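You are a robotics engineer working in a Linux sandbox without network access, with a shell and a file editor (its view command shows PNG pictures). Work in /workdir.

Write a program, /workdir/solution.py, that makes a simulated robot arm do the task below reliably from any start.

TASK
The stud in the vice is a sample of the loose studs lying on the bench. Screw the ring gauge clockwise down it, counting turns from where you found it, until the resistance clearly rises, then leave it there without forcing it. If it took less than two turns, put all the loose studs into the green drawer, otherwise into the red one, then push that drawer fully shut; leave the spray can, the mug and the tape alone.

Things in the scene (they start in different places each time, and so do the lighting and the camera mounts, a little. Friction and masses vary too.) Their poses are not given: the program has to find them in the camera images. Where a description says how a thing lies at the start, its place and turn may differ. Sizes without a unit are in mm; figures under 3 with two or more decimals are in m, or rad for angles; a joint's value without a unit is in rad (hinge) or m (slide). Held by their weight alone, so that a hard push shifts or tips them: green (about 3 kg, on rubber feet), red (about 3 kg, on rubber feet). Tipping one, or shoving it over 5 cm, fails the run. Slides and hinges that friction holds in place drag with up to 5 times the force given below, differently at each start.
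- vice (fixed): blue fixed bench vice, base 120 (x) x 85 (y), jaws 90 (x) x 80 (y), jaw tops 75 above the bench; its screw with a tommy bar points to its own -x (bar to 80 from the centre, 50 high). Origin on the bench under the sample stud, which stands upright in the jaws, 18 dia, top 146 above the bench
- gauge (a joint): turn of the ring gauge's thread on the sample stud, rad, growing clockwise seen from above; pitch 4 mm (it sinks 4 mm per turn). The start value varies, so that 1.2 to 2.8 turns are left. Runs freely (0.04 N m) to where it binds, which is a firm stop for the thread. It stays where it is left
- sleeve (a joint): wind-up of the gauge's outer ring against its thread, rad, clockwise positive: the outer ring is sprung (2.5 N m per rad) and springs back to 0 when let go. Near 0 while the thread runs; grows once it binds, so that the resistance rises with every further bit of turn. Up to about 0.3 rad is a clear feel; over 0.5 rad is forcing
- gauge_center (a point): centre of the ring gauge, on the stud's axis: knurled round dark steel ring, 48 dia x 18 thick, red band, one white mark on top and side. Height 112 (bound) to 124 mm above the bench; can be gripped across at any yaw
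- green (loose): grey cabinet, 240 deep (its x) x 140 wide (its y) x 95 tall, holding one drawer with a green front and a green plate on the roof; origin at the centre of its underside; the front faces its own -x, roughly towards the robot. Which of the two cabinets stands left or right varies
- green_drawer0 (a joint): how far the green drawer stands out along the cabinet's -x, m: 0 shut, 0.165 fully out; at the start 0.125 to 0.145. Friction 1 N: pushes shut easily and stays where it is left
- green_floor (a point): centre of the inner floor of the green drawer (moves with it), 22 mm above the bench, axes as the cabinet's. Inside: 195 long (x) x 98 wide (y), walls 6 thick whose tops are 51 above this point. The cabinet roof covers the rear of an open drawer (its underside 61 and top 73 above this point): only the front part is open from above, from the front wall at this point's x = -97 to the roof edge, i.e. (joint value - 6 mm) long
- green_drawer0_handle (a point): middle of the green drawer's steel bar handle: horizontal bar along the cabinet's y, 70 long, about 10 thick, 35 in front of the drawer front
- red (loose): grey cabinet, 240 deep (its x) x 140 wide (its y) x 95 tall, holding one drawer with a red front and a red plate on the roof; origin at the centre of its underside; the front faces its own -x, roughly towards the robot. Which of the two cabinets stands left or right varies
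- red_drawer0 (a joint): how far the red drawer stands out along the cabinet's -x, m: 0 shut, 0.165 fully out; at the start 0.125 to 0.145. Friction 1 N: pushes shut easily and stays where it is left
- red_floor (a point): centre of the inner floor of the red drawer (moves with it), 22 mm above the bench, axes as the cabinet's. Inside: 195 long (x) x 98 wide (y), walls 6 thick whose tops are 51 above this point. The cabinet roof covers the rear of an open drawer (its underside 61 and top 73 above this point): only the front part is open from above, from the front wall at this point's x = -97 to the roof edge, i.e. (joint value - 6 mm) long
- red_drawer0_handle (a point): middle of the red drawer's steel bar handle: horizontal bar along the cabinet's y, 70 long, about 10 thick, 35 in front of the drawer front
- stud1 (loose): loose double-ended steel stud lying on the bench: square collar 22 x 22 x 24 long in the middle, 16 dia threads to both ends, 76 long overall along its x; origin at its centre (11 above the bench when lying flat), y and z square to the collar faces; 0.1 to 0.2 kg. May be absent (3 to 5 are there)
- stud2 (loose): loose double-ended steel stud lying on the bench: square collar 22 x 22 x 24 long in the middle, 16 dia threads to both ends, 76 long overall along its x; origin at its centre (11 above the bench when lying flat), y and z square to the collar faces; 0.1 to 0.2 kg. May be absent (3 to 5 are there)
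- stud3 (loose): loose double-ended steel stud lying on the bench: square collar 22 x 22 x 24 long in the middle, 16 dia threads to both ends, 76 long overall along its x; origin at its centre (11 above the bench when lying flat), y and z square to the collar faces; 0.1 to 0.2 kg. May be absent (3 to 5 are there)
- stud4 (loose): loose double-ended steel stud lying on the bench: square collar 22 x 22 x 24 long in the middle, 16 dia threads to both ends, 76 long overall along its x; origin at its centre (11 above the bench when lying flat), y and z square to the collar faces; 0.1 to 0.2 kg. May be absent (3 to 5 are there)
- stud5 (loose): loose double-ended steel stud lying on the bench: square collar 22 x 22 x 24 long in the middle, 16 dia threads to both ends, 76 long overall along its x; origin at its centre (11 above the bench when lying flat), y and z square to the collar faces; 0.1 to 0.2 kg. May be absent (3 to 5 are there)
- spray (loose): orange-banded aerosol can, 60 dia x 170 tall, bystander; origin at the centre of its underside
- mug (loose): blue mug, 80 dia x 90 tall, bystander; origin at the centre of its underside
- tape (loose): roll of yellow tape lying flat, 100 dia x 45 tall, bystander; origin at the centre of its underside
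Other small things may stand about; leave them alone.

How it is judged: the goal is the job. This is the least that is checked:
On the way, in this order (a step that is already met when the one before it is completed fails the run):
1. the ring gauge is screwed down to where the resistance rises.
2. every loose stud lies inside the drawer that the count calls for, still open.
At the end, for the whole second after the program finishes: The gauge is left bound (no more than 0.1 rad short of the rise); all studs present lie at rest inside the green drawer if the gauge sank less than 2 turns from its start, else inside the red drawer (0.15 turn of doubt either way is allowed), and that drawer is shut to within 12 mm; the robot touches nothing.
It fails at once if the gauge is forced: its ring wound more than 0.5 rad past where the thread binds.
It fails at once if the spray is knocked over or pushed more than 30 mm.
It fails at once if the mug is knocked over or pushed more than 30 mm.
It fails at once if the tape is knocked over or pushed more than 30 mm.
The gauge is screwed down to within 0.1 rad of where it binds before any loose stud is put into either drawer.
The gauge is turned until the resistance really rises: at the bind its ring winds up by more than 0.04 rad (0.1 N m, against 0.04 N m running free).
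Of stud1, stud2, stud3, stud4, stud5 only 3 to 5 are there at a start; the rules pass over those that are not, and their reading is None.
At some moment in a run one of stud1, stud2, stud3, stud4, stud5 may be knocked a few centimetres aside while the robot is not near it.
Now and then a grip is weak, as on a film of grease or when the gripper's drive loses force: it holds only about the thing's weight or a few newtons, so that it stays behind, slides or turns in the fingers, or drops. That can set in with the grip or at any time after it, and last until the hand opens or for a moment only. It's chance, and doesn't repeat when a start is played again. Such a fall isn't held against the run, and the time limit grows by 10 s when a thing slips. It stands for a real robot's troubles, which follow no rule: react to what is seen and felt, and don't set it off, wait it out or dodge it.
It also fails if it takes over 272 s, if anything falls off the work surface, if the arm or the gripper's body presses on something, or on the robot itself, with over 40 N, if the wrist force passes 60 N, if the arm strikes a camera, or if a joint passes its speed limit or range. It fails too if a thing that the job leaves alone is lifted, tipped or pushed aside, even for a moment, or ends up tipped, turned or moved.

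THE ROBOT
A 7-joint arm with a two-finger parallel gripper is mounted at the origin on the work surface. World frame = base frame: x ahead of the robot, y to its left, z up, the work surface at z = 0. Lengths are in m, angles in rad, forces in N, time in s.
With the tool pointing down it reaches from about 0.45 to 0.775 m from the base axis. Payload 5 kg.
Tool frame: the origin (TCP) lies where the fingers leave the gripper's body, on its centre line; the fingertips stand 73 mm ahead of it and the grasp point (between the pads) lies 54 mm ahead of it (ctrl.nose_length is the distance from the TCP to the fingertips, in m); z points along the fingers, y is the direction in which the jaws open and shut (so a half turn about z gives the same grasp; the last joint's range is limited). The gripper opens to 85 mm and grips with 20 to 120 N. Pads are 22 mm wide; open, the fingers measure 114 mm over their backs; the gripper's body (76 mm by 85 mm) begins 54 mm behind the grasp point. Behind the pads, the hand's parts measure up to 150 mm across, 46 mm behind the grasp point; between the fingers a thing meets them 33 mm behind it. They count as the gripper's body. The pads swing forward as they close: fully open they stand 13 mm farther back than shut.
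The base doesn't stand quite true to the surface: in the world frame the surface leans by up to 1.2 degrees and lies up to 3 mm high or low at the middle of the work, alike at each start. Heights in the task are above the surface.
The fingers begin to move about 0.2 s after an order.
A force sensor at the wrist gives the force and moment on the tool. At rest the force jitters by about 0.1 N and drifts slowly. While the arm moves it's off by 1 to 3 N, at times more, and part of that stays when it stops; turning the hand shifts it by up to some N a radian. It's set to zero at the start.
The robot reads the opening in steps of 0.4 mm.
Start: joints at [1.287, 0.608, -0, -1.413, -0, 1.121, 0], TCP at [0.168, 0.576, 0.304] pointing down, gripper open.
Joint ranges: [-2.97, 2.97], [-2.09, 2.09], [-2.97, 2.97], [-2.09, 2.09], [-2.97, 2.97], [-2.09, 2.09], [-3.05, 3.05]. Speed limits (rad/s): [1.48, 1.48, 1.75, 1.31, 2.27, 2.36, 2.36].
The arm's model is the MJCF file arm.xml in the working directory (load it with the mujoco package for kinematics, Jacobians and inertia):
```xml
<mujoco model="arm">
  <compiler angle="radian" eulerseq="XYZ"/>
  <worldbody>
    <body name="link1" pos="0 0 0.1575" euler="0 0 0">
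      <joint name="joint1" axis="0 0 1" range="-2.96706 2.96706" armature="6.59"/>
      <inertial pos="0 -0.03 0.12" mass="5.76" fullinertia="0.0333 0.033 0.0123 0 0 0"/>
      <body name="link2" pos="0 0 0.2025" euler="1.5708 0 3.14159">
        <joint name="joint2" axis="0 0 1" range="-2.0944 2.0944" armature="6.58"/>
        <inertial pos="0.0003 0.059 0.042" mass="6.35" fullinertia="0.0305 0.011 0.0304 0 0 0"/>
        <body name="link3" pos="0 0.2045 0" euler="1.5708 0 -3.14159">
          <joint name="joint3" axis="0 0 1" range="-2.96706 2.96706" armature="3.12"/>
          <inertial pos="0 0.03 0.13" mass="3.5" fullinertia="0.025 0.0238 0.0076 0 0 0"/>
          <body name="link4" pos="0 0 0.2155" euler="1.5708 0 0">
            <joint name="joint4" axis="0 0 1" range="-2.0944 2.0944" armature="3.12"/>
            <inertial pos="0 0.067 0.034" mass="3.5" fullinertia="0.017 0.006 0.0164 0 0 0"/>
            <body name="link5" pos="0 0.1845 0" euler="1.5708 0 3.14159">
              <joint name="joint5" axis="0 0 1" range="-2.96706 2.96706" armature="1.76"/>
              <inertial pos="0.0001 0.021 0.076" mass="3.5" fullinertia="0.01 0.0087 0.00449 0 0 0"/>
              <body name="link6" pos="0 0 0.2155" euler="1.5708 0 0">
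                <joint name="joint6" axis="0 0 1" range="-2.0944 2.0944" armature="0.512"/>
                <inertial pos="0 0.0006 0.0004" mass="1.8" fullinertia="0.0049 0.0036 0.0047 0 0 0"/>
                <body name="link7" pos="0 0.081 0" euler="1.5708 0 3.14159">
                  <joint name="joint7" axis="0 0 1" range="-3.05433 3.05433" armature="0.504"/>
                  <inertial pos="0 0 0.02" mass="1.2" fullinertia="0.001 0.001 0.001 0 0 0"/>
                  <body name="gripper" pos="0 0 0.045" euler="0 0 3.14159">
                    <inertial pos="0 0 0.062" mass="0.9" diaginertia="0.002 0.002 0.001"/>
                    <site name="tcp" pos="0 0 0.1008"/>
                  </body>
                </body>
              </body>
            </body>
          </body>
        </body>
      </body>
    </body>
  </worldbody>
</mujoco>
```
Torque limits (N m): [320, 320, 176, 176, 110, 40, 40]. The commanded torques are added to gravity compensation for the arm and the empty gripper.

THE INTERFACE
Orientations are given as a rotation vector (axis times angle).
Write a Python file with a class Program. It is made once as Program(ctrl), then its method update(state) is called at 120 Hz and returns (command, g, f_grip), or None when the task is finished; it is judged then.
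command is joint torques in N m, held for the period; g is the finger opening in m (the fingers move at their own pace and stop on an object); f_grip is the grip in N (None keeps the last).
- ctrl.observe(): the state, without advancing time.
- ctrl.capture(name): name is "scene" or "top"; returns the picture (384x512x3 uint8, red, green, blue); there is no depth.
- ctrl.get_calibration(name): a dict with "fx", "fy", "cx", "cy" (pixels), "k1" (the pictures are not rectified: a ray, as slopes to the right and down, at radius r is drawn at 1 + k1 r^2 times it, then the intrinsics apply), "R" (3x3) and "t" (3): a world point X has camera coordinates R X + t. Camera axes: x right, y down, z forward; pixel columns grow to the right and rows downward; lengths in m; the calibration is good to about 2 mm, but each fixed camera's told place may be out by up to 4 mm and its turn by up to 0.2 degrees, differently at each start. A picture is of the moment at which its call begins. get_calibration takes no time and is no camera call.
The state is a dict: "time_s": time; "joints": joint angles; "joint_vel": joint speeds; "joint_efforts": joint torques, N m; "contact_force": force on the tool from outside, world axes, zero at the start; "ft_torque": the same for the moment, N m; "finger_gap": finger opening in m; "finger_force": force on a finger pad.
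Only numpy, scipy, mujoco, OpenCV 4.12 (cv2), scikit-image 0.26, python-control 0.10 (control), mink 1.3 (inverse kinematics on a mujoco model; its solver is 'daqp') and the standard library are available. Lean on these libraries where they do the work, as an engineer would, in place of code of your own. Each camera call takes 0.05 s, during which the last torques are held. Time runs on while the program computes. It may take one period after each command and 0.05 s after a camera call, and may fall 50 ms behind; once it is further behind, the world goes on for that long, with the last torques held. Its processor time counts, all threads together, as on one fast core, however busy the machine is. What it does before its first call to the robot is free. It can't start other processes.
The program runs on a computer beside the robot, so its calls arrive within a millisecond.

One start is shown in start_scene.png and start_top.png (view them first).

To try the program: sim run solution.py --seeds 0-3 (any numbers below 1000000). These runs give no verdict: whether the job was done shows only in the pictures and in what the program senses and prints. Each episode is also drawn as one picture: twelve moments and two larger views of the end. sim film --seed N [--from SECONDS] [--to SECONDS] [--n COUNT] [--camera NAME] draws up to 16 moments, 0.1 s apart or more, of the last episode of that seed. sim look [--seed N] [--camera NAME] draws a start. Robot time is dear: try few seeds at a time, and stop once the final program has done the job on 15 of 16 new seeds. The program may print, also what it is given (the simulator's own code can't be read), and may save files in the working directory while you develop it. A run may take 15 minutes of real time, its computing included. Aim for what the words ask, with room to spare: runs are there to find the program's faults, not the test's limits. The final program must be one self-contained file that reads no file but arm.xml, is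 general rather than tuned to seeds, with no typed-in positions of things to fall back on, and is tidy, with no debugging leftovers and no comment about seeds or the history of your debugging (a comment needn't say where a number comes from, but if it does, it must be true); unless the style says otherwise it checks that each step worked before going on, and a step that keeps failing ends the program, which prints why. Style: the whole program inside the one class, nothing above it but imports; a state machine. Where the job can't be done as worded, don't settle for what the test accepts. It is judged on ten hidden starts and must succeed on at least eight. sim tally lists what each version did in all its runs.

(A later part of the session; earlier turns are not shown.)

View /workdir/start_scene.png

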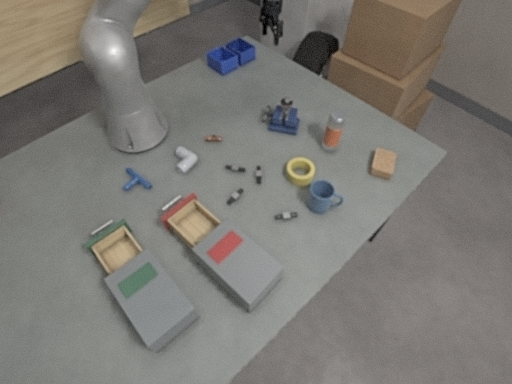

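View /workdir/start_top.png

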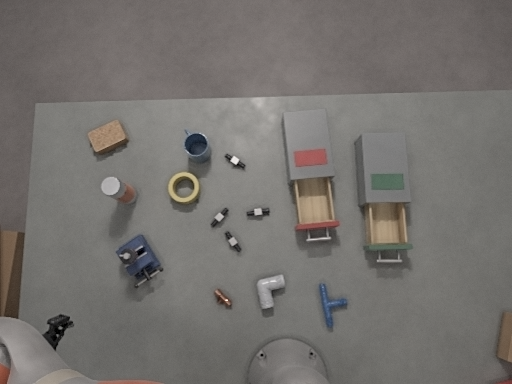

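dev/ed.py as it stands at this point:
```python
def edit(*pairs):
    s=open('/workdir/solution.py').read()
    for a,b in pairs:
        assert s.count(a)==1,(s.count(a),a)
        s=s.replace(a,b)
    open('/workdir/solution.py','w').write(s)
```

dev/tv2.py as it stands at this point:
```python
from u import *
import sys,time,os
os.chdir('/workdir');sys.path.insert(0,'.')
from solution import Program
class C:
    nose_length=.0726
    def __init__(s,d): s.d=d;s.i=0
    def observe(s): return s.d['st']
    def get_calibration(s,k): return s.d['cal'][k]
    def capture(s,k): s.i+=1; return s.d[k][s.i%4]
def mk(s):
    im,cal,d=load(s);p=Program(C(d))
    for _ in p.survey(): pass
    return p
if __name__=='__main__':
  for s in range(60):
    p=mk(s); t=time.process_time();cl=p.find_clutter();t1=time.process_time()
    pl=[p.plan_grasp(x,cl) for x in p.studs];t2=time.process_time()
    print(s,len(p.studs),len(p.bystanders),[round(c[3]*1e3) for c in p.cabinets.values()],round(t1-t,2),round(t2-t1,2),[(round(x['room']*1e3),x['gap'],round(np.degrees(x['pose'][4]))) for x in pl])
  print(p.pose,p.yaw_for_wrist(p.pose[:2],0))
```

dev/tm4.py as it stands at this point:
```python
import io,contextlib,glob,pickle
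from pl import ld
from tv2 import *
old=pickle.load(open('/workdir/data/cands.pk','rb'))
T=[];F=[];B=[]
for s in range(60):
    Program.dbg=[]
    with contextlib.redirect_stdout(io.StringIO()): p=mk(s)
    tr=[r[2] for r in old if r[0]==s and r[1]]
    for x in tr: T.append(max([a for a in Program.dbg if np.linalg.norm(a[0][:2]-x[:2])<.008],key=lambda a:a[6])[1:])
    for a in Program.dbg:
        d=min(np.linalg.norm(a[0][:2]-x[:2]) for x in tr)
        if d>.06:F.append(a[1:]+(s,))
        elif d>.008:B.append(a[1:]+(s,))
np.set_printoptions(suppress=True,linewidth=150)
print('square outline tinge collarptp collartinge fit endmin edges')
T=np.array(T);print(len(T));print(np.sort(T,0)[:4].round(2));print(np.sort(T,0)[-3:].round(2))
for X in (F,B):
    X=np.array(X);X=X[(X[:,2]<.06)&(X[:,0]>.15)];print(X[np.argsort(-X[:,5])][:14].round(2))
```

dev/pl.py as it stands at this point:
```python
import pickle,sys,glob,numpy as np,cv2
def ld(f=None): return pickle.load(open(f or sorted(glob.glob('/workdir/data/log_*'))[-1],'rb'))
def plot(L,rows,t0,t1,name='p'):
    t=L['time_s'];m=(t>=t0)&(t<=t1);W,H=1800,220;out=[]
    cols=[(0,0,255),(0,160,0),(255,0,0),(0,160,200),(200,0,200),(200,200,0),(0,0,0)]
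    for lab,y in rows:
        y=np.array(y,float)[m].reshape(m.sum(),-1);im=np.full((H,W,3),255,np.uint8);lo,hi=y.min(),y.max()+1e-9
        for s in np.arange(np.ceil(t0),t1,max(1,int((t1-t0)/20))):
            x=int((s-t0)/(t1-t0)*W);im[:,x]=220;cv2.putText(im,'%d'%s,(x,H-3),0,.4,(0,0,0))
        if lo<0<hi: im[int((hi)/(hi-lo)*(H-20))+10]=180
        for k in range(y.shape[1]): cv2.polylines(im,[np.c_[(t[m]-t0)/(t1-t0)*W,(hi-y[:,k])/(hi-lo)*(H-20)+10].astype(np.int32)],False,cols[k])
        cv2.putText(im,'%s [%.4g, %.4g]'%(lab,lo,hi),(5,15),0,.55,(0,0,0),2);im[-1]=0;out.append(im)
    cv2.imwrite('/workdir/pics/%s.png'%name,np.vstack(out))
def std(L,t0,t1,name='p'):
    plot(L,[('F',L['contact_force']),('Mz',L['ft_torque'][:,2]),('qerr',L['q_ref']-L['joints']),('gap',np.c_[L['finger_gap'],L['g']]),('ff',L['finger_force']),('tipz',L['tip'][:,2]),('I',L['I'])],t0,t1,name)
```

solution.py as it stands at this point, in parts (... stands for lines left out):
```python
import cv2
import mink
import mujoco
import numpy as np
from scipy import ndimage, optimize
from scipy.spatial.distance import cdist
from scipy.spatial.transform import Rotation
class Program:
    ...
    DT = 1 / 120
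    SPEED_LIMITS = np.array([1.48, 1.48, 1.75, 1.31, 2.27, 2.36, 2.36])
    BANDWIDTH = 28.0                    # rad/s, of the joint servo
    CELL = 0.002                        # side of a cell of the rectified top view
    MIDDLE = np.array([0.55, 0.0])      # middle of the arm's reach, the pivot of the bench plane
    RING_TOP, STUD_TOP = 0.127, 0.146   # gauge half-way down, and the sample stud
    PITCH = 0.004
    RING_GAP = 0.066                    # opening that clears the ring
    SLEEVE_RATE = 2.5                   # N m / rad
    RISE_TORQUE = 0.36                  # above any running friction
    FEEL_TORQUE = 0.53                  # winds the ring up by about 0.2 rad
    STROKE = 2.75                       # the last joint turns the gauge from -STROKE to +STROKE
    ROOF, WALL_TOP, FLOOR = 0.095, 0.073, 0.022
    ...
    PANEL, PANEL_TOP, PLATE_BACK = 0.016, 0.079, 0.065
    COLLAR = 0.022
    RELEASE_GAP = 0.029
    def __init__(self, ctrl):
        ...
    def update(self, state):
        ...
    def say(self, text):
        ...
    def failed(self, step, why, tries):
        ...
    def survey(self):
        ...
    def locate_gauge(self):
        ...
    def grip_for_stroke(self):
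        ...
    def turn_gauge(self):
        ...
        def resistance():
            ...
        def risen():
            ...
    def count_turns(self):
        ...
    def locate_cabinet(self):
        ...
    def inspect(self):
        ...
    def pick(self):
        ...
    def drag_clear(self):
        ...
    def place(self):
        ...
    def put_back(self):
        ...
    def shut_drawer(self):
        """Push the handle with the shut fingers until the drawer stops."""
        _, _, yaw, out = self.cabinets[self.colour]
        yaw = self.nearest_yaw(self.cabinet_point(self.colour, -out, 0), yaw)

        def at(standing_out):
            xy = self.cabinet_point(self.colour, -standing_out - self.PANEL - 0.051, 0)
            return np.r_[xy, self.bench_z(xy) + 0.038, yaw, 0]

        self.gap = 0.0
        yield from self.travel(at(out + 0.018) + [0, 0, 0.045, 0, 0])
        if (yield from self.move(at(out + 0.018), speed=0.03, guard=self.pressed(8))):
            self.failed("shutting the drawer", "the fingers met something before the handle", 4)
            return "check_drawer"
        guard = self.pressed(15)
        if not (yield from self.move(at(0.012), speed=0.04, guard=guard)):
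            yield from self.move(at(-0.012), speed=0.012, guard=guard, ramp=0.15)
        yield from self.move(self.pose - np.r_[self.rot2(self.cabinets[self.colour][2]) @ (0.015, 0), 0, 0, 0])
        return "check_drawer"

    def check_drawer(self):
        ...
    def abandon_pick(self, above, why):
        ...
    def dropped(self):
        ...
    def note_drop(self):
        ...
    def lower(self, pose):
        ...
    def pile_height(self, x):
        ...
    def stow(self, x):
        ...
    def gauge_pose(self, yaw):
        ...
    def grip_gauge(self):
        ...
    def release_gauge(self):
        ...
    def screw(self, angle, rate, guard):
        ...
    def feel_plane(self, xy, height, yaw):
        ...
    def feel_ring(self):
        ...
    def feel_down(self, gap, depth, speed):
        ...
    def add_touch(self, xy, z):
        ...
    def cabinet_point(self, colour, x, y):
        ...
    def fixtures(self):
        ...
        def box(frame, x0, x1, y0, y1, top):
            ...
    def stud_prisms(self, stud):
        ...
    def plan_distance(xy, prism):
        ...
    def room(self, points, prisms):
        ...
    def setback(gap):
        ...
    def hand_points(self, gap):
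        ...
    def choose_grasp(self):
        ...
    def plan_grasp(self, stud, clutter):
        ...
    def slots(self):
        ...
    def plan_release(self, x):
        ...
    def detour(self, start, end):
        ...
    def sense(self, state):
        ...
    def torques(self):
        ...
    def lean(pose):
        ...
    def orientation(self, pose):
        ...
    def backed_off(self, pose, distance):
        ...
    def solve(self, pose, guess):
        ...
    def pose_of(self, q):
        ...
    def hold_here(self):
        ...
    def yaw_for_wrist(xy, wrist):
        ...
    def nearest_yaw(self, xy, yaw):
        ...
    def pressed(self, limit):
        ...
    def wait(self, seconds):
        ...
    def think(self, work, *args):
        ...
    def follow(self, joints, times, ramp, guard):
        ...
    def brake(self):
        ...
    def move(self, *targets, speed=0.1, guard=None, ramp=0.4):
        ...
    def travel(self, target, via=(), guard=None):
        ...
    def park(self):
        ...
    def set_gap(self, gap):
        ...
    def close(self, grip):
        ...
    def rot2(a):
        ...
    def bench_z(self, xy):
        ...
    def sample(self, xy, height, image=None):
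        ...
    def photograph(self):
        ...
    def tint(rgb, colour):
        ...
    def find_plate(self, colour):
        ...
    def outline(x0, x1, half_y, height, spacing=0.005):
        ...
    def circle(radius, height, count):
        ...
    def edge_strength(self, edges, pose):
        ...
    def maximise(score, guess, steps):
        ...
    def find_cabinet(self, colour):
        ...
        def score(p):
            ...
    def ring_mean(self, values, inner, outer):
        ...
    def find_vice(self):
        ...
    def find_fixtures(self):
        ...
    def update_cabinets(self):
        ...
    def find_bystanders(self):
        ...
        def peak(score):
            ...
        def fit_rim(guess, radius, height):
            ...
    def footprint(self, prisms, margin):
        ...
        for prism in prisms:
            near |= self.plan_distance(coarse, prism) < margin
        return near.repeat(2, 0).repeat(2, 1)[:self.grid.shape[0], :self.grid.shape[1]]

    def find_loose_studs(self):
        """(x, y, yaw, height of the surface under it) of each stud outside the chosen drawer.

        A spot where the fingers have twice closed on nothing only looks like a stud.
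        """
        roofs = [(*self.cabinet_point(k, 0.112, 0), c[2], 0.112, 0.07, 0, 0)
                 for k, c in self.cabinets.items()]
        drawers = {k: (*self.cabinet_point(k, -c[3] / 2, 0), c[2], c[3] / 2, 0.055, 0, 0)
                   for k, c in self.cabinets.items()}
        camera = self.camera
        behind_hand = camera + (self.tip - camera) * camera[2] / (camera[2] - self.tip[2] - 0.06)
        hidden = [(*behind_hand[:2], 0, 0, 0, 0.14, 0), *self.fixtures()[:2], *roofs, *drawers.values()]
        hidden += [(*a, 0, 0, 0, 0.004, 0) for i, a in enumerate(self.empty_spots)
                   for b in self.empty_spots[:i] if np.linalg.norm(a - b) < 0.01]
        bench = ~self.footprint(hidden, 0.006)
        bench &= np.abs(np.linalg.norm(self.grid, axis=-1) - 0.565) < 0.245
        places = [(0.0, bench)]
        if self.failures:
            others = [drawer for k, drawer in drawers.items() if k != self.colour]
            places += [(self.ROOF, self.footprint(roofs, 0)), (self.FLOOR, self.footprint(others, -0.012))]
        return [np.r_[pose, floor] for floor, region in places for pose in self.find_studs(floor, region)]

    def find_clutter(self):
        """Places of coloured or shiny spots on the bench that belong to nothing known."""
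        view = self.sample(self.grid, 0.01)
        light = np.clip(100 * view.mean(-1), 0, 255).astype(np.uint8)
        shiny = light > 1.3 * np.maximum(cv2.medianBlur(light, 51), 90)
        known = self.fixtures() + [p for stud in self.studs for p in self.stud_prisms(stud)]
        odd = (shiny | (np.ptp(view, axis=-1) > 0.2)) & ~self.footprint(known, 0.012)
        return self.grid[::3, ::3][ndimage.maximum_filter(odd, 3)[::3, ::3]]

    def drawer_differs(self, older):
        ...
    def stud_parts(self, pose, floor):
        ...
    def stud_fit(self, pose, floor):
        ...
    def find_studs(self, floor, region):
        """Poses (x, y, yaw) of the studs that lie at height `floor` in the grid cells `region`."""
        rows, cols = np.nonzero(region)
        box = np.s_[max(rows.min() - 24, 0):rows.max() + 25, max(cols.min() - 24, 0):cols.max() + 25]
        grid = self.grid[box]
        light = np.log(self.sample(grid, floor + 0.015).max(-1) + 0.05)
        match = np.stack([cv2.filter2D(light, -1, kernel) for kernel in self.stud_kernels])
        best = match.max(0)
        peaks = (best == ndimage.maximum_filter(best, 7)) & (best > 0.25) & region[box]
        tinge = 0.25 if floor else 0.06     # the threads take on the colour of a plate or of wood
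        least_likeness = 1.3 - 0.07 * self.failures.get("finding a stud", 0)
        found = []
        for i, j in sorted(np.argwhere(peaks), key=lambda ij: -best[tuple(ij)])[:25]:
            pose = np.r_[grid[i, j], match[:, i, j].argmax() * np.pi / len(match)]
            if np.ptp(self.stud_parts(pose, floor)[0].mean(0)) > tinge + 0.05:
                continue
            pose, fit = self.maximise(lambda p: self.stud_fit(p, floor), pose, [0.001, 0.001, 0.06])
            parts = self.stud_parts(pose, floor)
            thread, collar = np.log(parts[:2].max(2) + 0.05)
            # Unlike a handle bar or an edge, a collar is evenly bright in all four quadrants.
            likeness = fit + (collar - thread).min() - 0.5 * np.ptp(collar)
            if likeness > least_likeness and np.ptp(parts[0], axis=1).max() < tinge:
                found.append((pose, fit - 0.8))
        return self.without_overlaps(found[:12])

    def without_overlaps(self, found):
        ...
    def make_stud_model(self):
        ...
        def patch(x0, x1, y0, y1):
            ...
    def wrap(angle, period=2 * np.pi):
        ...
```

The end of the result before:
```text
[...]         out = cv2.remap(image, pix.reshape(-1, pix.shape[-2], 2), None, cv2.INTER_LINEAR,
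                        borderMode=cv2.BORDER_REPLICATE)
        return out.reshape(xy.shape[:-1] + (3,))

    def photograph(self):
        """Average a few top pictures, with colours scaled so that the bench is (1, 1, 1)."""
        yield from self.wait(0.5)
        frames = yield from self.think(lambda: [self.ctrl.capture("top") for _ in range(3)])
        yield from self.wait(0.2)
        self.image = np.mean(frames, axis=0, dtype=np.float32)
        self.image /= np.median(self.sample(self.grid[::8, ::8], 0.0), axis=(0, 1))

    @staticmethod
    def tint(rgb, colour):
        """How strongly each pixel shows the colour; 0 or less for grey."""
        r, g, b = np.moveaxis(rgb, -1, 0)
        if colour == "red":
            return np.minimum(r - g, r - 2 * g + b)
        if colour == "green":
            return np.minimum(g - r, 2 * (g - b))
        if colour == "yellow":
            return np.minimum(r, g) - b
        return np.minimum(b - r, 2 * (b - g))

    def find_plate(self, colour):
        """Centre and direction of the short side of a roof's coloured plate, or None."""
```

```bash
cd /workdir/dev; python - <<'E'
from ed import edit
s=open('../solution.py').read()
def between(a,b): return s[s.index(a):s.index(b)]
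edit((between('        places = [(0.0, bench)]','    def find_clutter'),'''        studs = self.find_studs(0.0, bench)
        if len(studs) + len(self.stowed) + (self.outcome == "released") < self.total:
            others = [drawer for k, drawer in drawers.items() if k != self.colour]
            studs += self.find_studs(self.ROOF, self.footprint(roofs, -0.008))
            studs += self.find_studs(self.FLOOR, self.footprint(others, -0.012))
        return studs

'''),
('''        A spot where the fingers have twice closed on nothing only looks like a stud.
''','''        The roofs and the other drawer are searched when a stud is missing. A spot where the fingers
        have twice closed on nothing only looks like a stud.
'''),
('''"""Poses (x, y, yaw) of the studs that lie at height `floor` in the grid cells `region`."""''','''"""(x, y, yaw, floor) of the studs that lie at height `floor` in the grid cells `region`."""'''),
('''            thread, collar = np.log(parts[:2].max(2) + 0.05)
''','''            thread, collar, side, _ = np.log(parts.max(2) + 0.05)
'''),
('''            if likeness > least_likeness and np.ptp(parts[0], axis=1).max() < tinge:
                found.append((pose, fit - 0.8))''','''            dark_steel = np.ptp(parts[0], axis=1).max() < tinge and parts[0].mean() < 0.95
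            if likeness > least_likeness and dark_steel:
                found.append((np.r_[pose, floor], fit - 0.8))'''),
('''            thread, collar, side, _ = np.log(parts.max(2) + 0.05)
''','''            thread, collar = np.log(parts[:2].max(2) + 0.05)
'''),
('''        yield from self.move(self.pose - np.r_[self.rot2(self.cabinets[self.colour][2]) @ (0.015, 0), 0, 0, 0])
''','''        yield from self.move(self.pose + at(0.015) - at(0.0))
'''),
('''        camera = self.camera
        behind_hand = camera + (self.tip - camera) * camera[2] / (camera[2] - self.tip[2] - 0.06)
''','''        towards_hand = self.tip + [0, 0, 0.06] - self.camera
        behind_hand = self.camera - towards_hand * self.camera[2] / towards_hand[2]
'''),
)
E
python - <<'E' | grep -v found
import pickle,glob
from pl import ld
from tv2 import *
old=pickle.load(open('/workdir/data/cands.pk','rb'))
for s in range(60):
    p=mk(s);n=len(p.studs);p.total=9;st=p.find_loose_studs();tr=[r[2] for r in old if r[0]==s and r[1]]
    if len(tr)!=len(st) or n!=len(tr): print('BAD',s,n,np.round(st,2))
for f,s,c in zip(sorted(glob.glob('/workdir/data/log_*')),(10,8),('green','red')):
    d=ld(f);p=mk(s);p.cal=d['cal'];p.colour=c;p.tip=d['L']['tip'][-1];o=[]
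    for P in d['P'][1:10]:
        p.image=P['im'].astype(np.float32);p.plane=P['plane'];p.shift=P['shift'];p.update_cabinets()
        o.append([round(x[3]*1e3) for x in p.find_loose_studs()])
    print(o)
E
cd ..; python -m pyflakes solution.py 2>&1 | head -3; sim run solution.py --seeds 1000-1003
```

```text
[[0, 0, 0], [0, 0, 0], [0, 0, 95], [0, 95, 22], [95, 22], [95, 22], [95], [95], [95]]
[[0, 0, 0], [0, 0, 0], [0, 0, 95], [0, 95, 22], [95, 22], [95, 22], [22], [], []]
seed 1000: ran (124.85 s, 2.8 s of it while the program computed)
  peaks (forces smoothed over 0.04 s; joint_speed as a share of its limit): {'wrist_N': 13.79, 'joint_speed': 0.72}
  printed:
    [  1.5 s] found the vice, both cabinets and 4 studs
    [ 34.9 s] the resistance rose to 0.52 N m
    [ 42.0 s] bound after 1.24 turns (1.24 by the wrist, 1.22 by depth): the studs go into the green drawer
    [ 62.5 s] let go of a stud about 4 mm above its place
    [ 78.5 s] let go of a stud about 4 mm above its place
    [ 93.5 s] let go of a stud about 18 mm above its place
    [108.6 s] let go of a stud about 5 mm above its place
    [112.0 s] 4 studs are in the drawer and none is left outside
    [123.5 s] done: the green drawer is shut (seen -2 mm out)
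seed 1001: ran (145.9 s, 2.75 s of it while the program computed)
  peaks (forces smoothed over 0.04 s; joint_speed as a share of its limit): {'wrist_N': 13.59, 'joint_speed': 0.72}
  printed:
    [  1.4 s] found the vice, both cabinets and 5 studs
    [ 46.5 s] the resistance rose to 0.52 N m
    [ 54.6 s] bound after 2.41 turns (2.41 by the wrist, 2.40 by depth): the studs go into the red drawer
    [ 73.5 s] let go of a stud about 50 mm above its place
    [ 86.7 s] let go of a stud about 24 mm above its place
    [101.1 s] let go of a stud about 23 mm above its place
    [114.9 s] let go of a stud about 8 mm above its place
    [129.5 s] let go of a stud about 2 mm above its place
    [133.0 s] 5 studs are in the drawer and none is left outside
    [144.6 s] done: the red drawer is shut (seen -2 mm out)
seed 1002: ran (135.41 s, 3.34 s of it while the program computed)
  peaks (forces smoothed over 0.04 s; joint_speed as a share of its limit): {'wrist_N': 17.13, 'joint_speed': 0.72}
  printed:
    [  1.5 s] found the vice, both cabinets and 5 studs
    [ 34.6 s] the resistance rose to 0.52 N m
    [ 41.5 s] bound after 1.23 turns (1.23 by the wrist, 1.22 by depth): the studs go into the green drawer
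    [ 60.4 s] let go of a stud about 20 mm above its place
    [ 76.1 s] let go of a stud about 6 mm above its place
    [ 90.0 s] let go of a stud about 22 mm above its place
    [104.7 s] let go of a stud about 0 mm above its place
    [119.0 s] let go of a stud about 2 mm above its place
    [122.6 s] 5 studs are in the drawer and none is left outside
    [134.1 s] done: the green drawer is shut (seen -2 mm out)
seed 1003: ran (128.39 s, 3.08 s of it while the program computed)
  peaks (forces smoothed over 0.04 s; joint_speed as a share of its limit): {'wrist_N': 17.96, 'joint_speed': 0.72}
  printed:
    [  1.5 s] found the vice, both cabinets and 3 studs
    [ 35.6 s] the resistance rose to 0.52 N m
    [ 43.2 s] bound after 1.43 turns (1.43 by the wrist, 1.42 by depth): the studs go into the green drawer
    [ 64.3 s] let go of a stud about 4 mm above its place
    [ 71.9 s] the fingers stopped 21 mm up: the stud isn't as it was seen
    [ 87.5 s] let go of a stud about 4 mm above its place
    [ 97.1 s] the stud slipped out of the fingers
    [112.2 s] let go of a stud about 22 mm above its place
    [115.6 s] 3 studs are in the drawer and none is left outside
    [127.1 s] done: the green drawer is shut (seen -3 mm out)
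seed 1000 drawn, picture: /workdir/pics/film_75_1000.png
seed 1001 drawn, picture: /workdir/pics/film_75_1001.png
seed 1002 drawn, picture: /workdir/pics/film_75_1002.png
seed 1003 drawn, picture: /workdir/pics/film_75_1003.png
4 run
```

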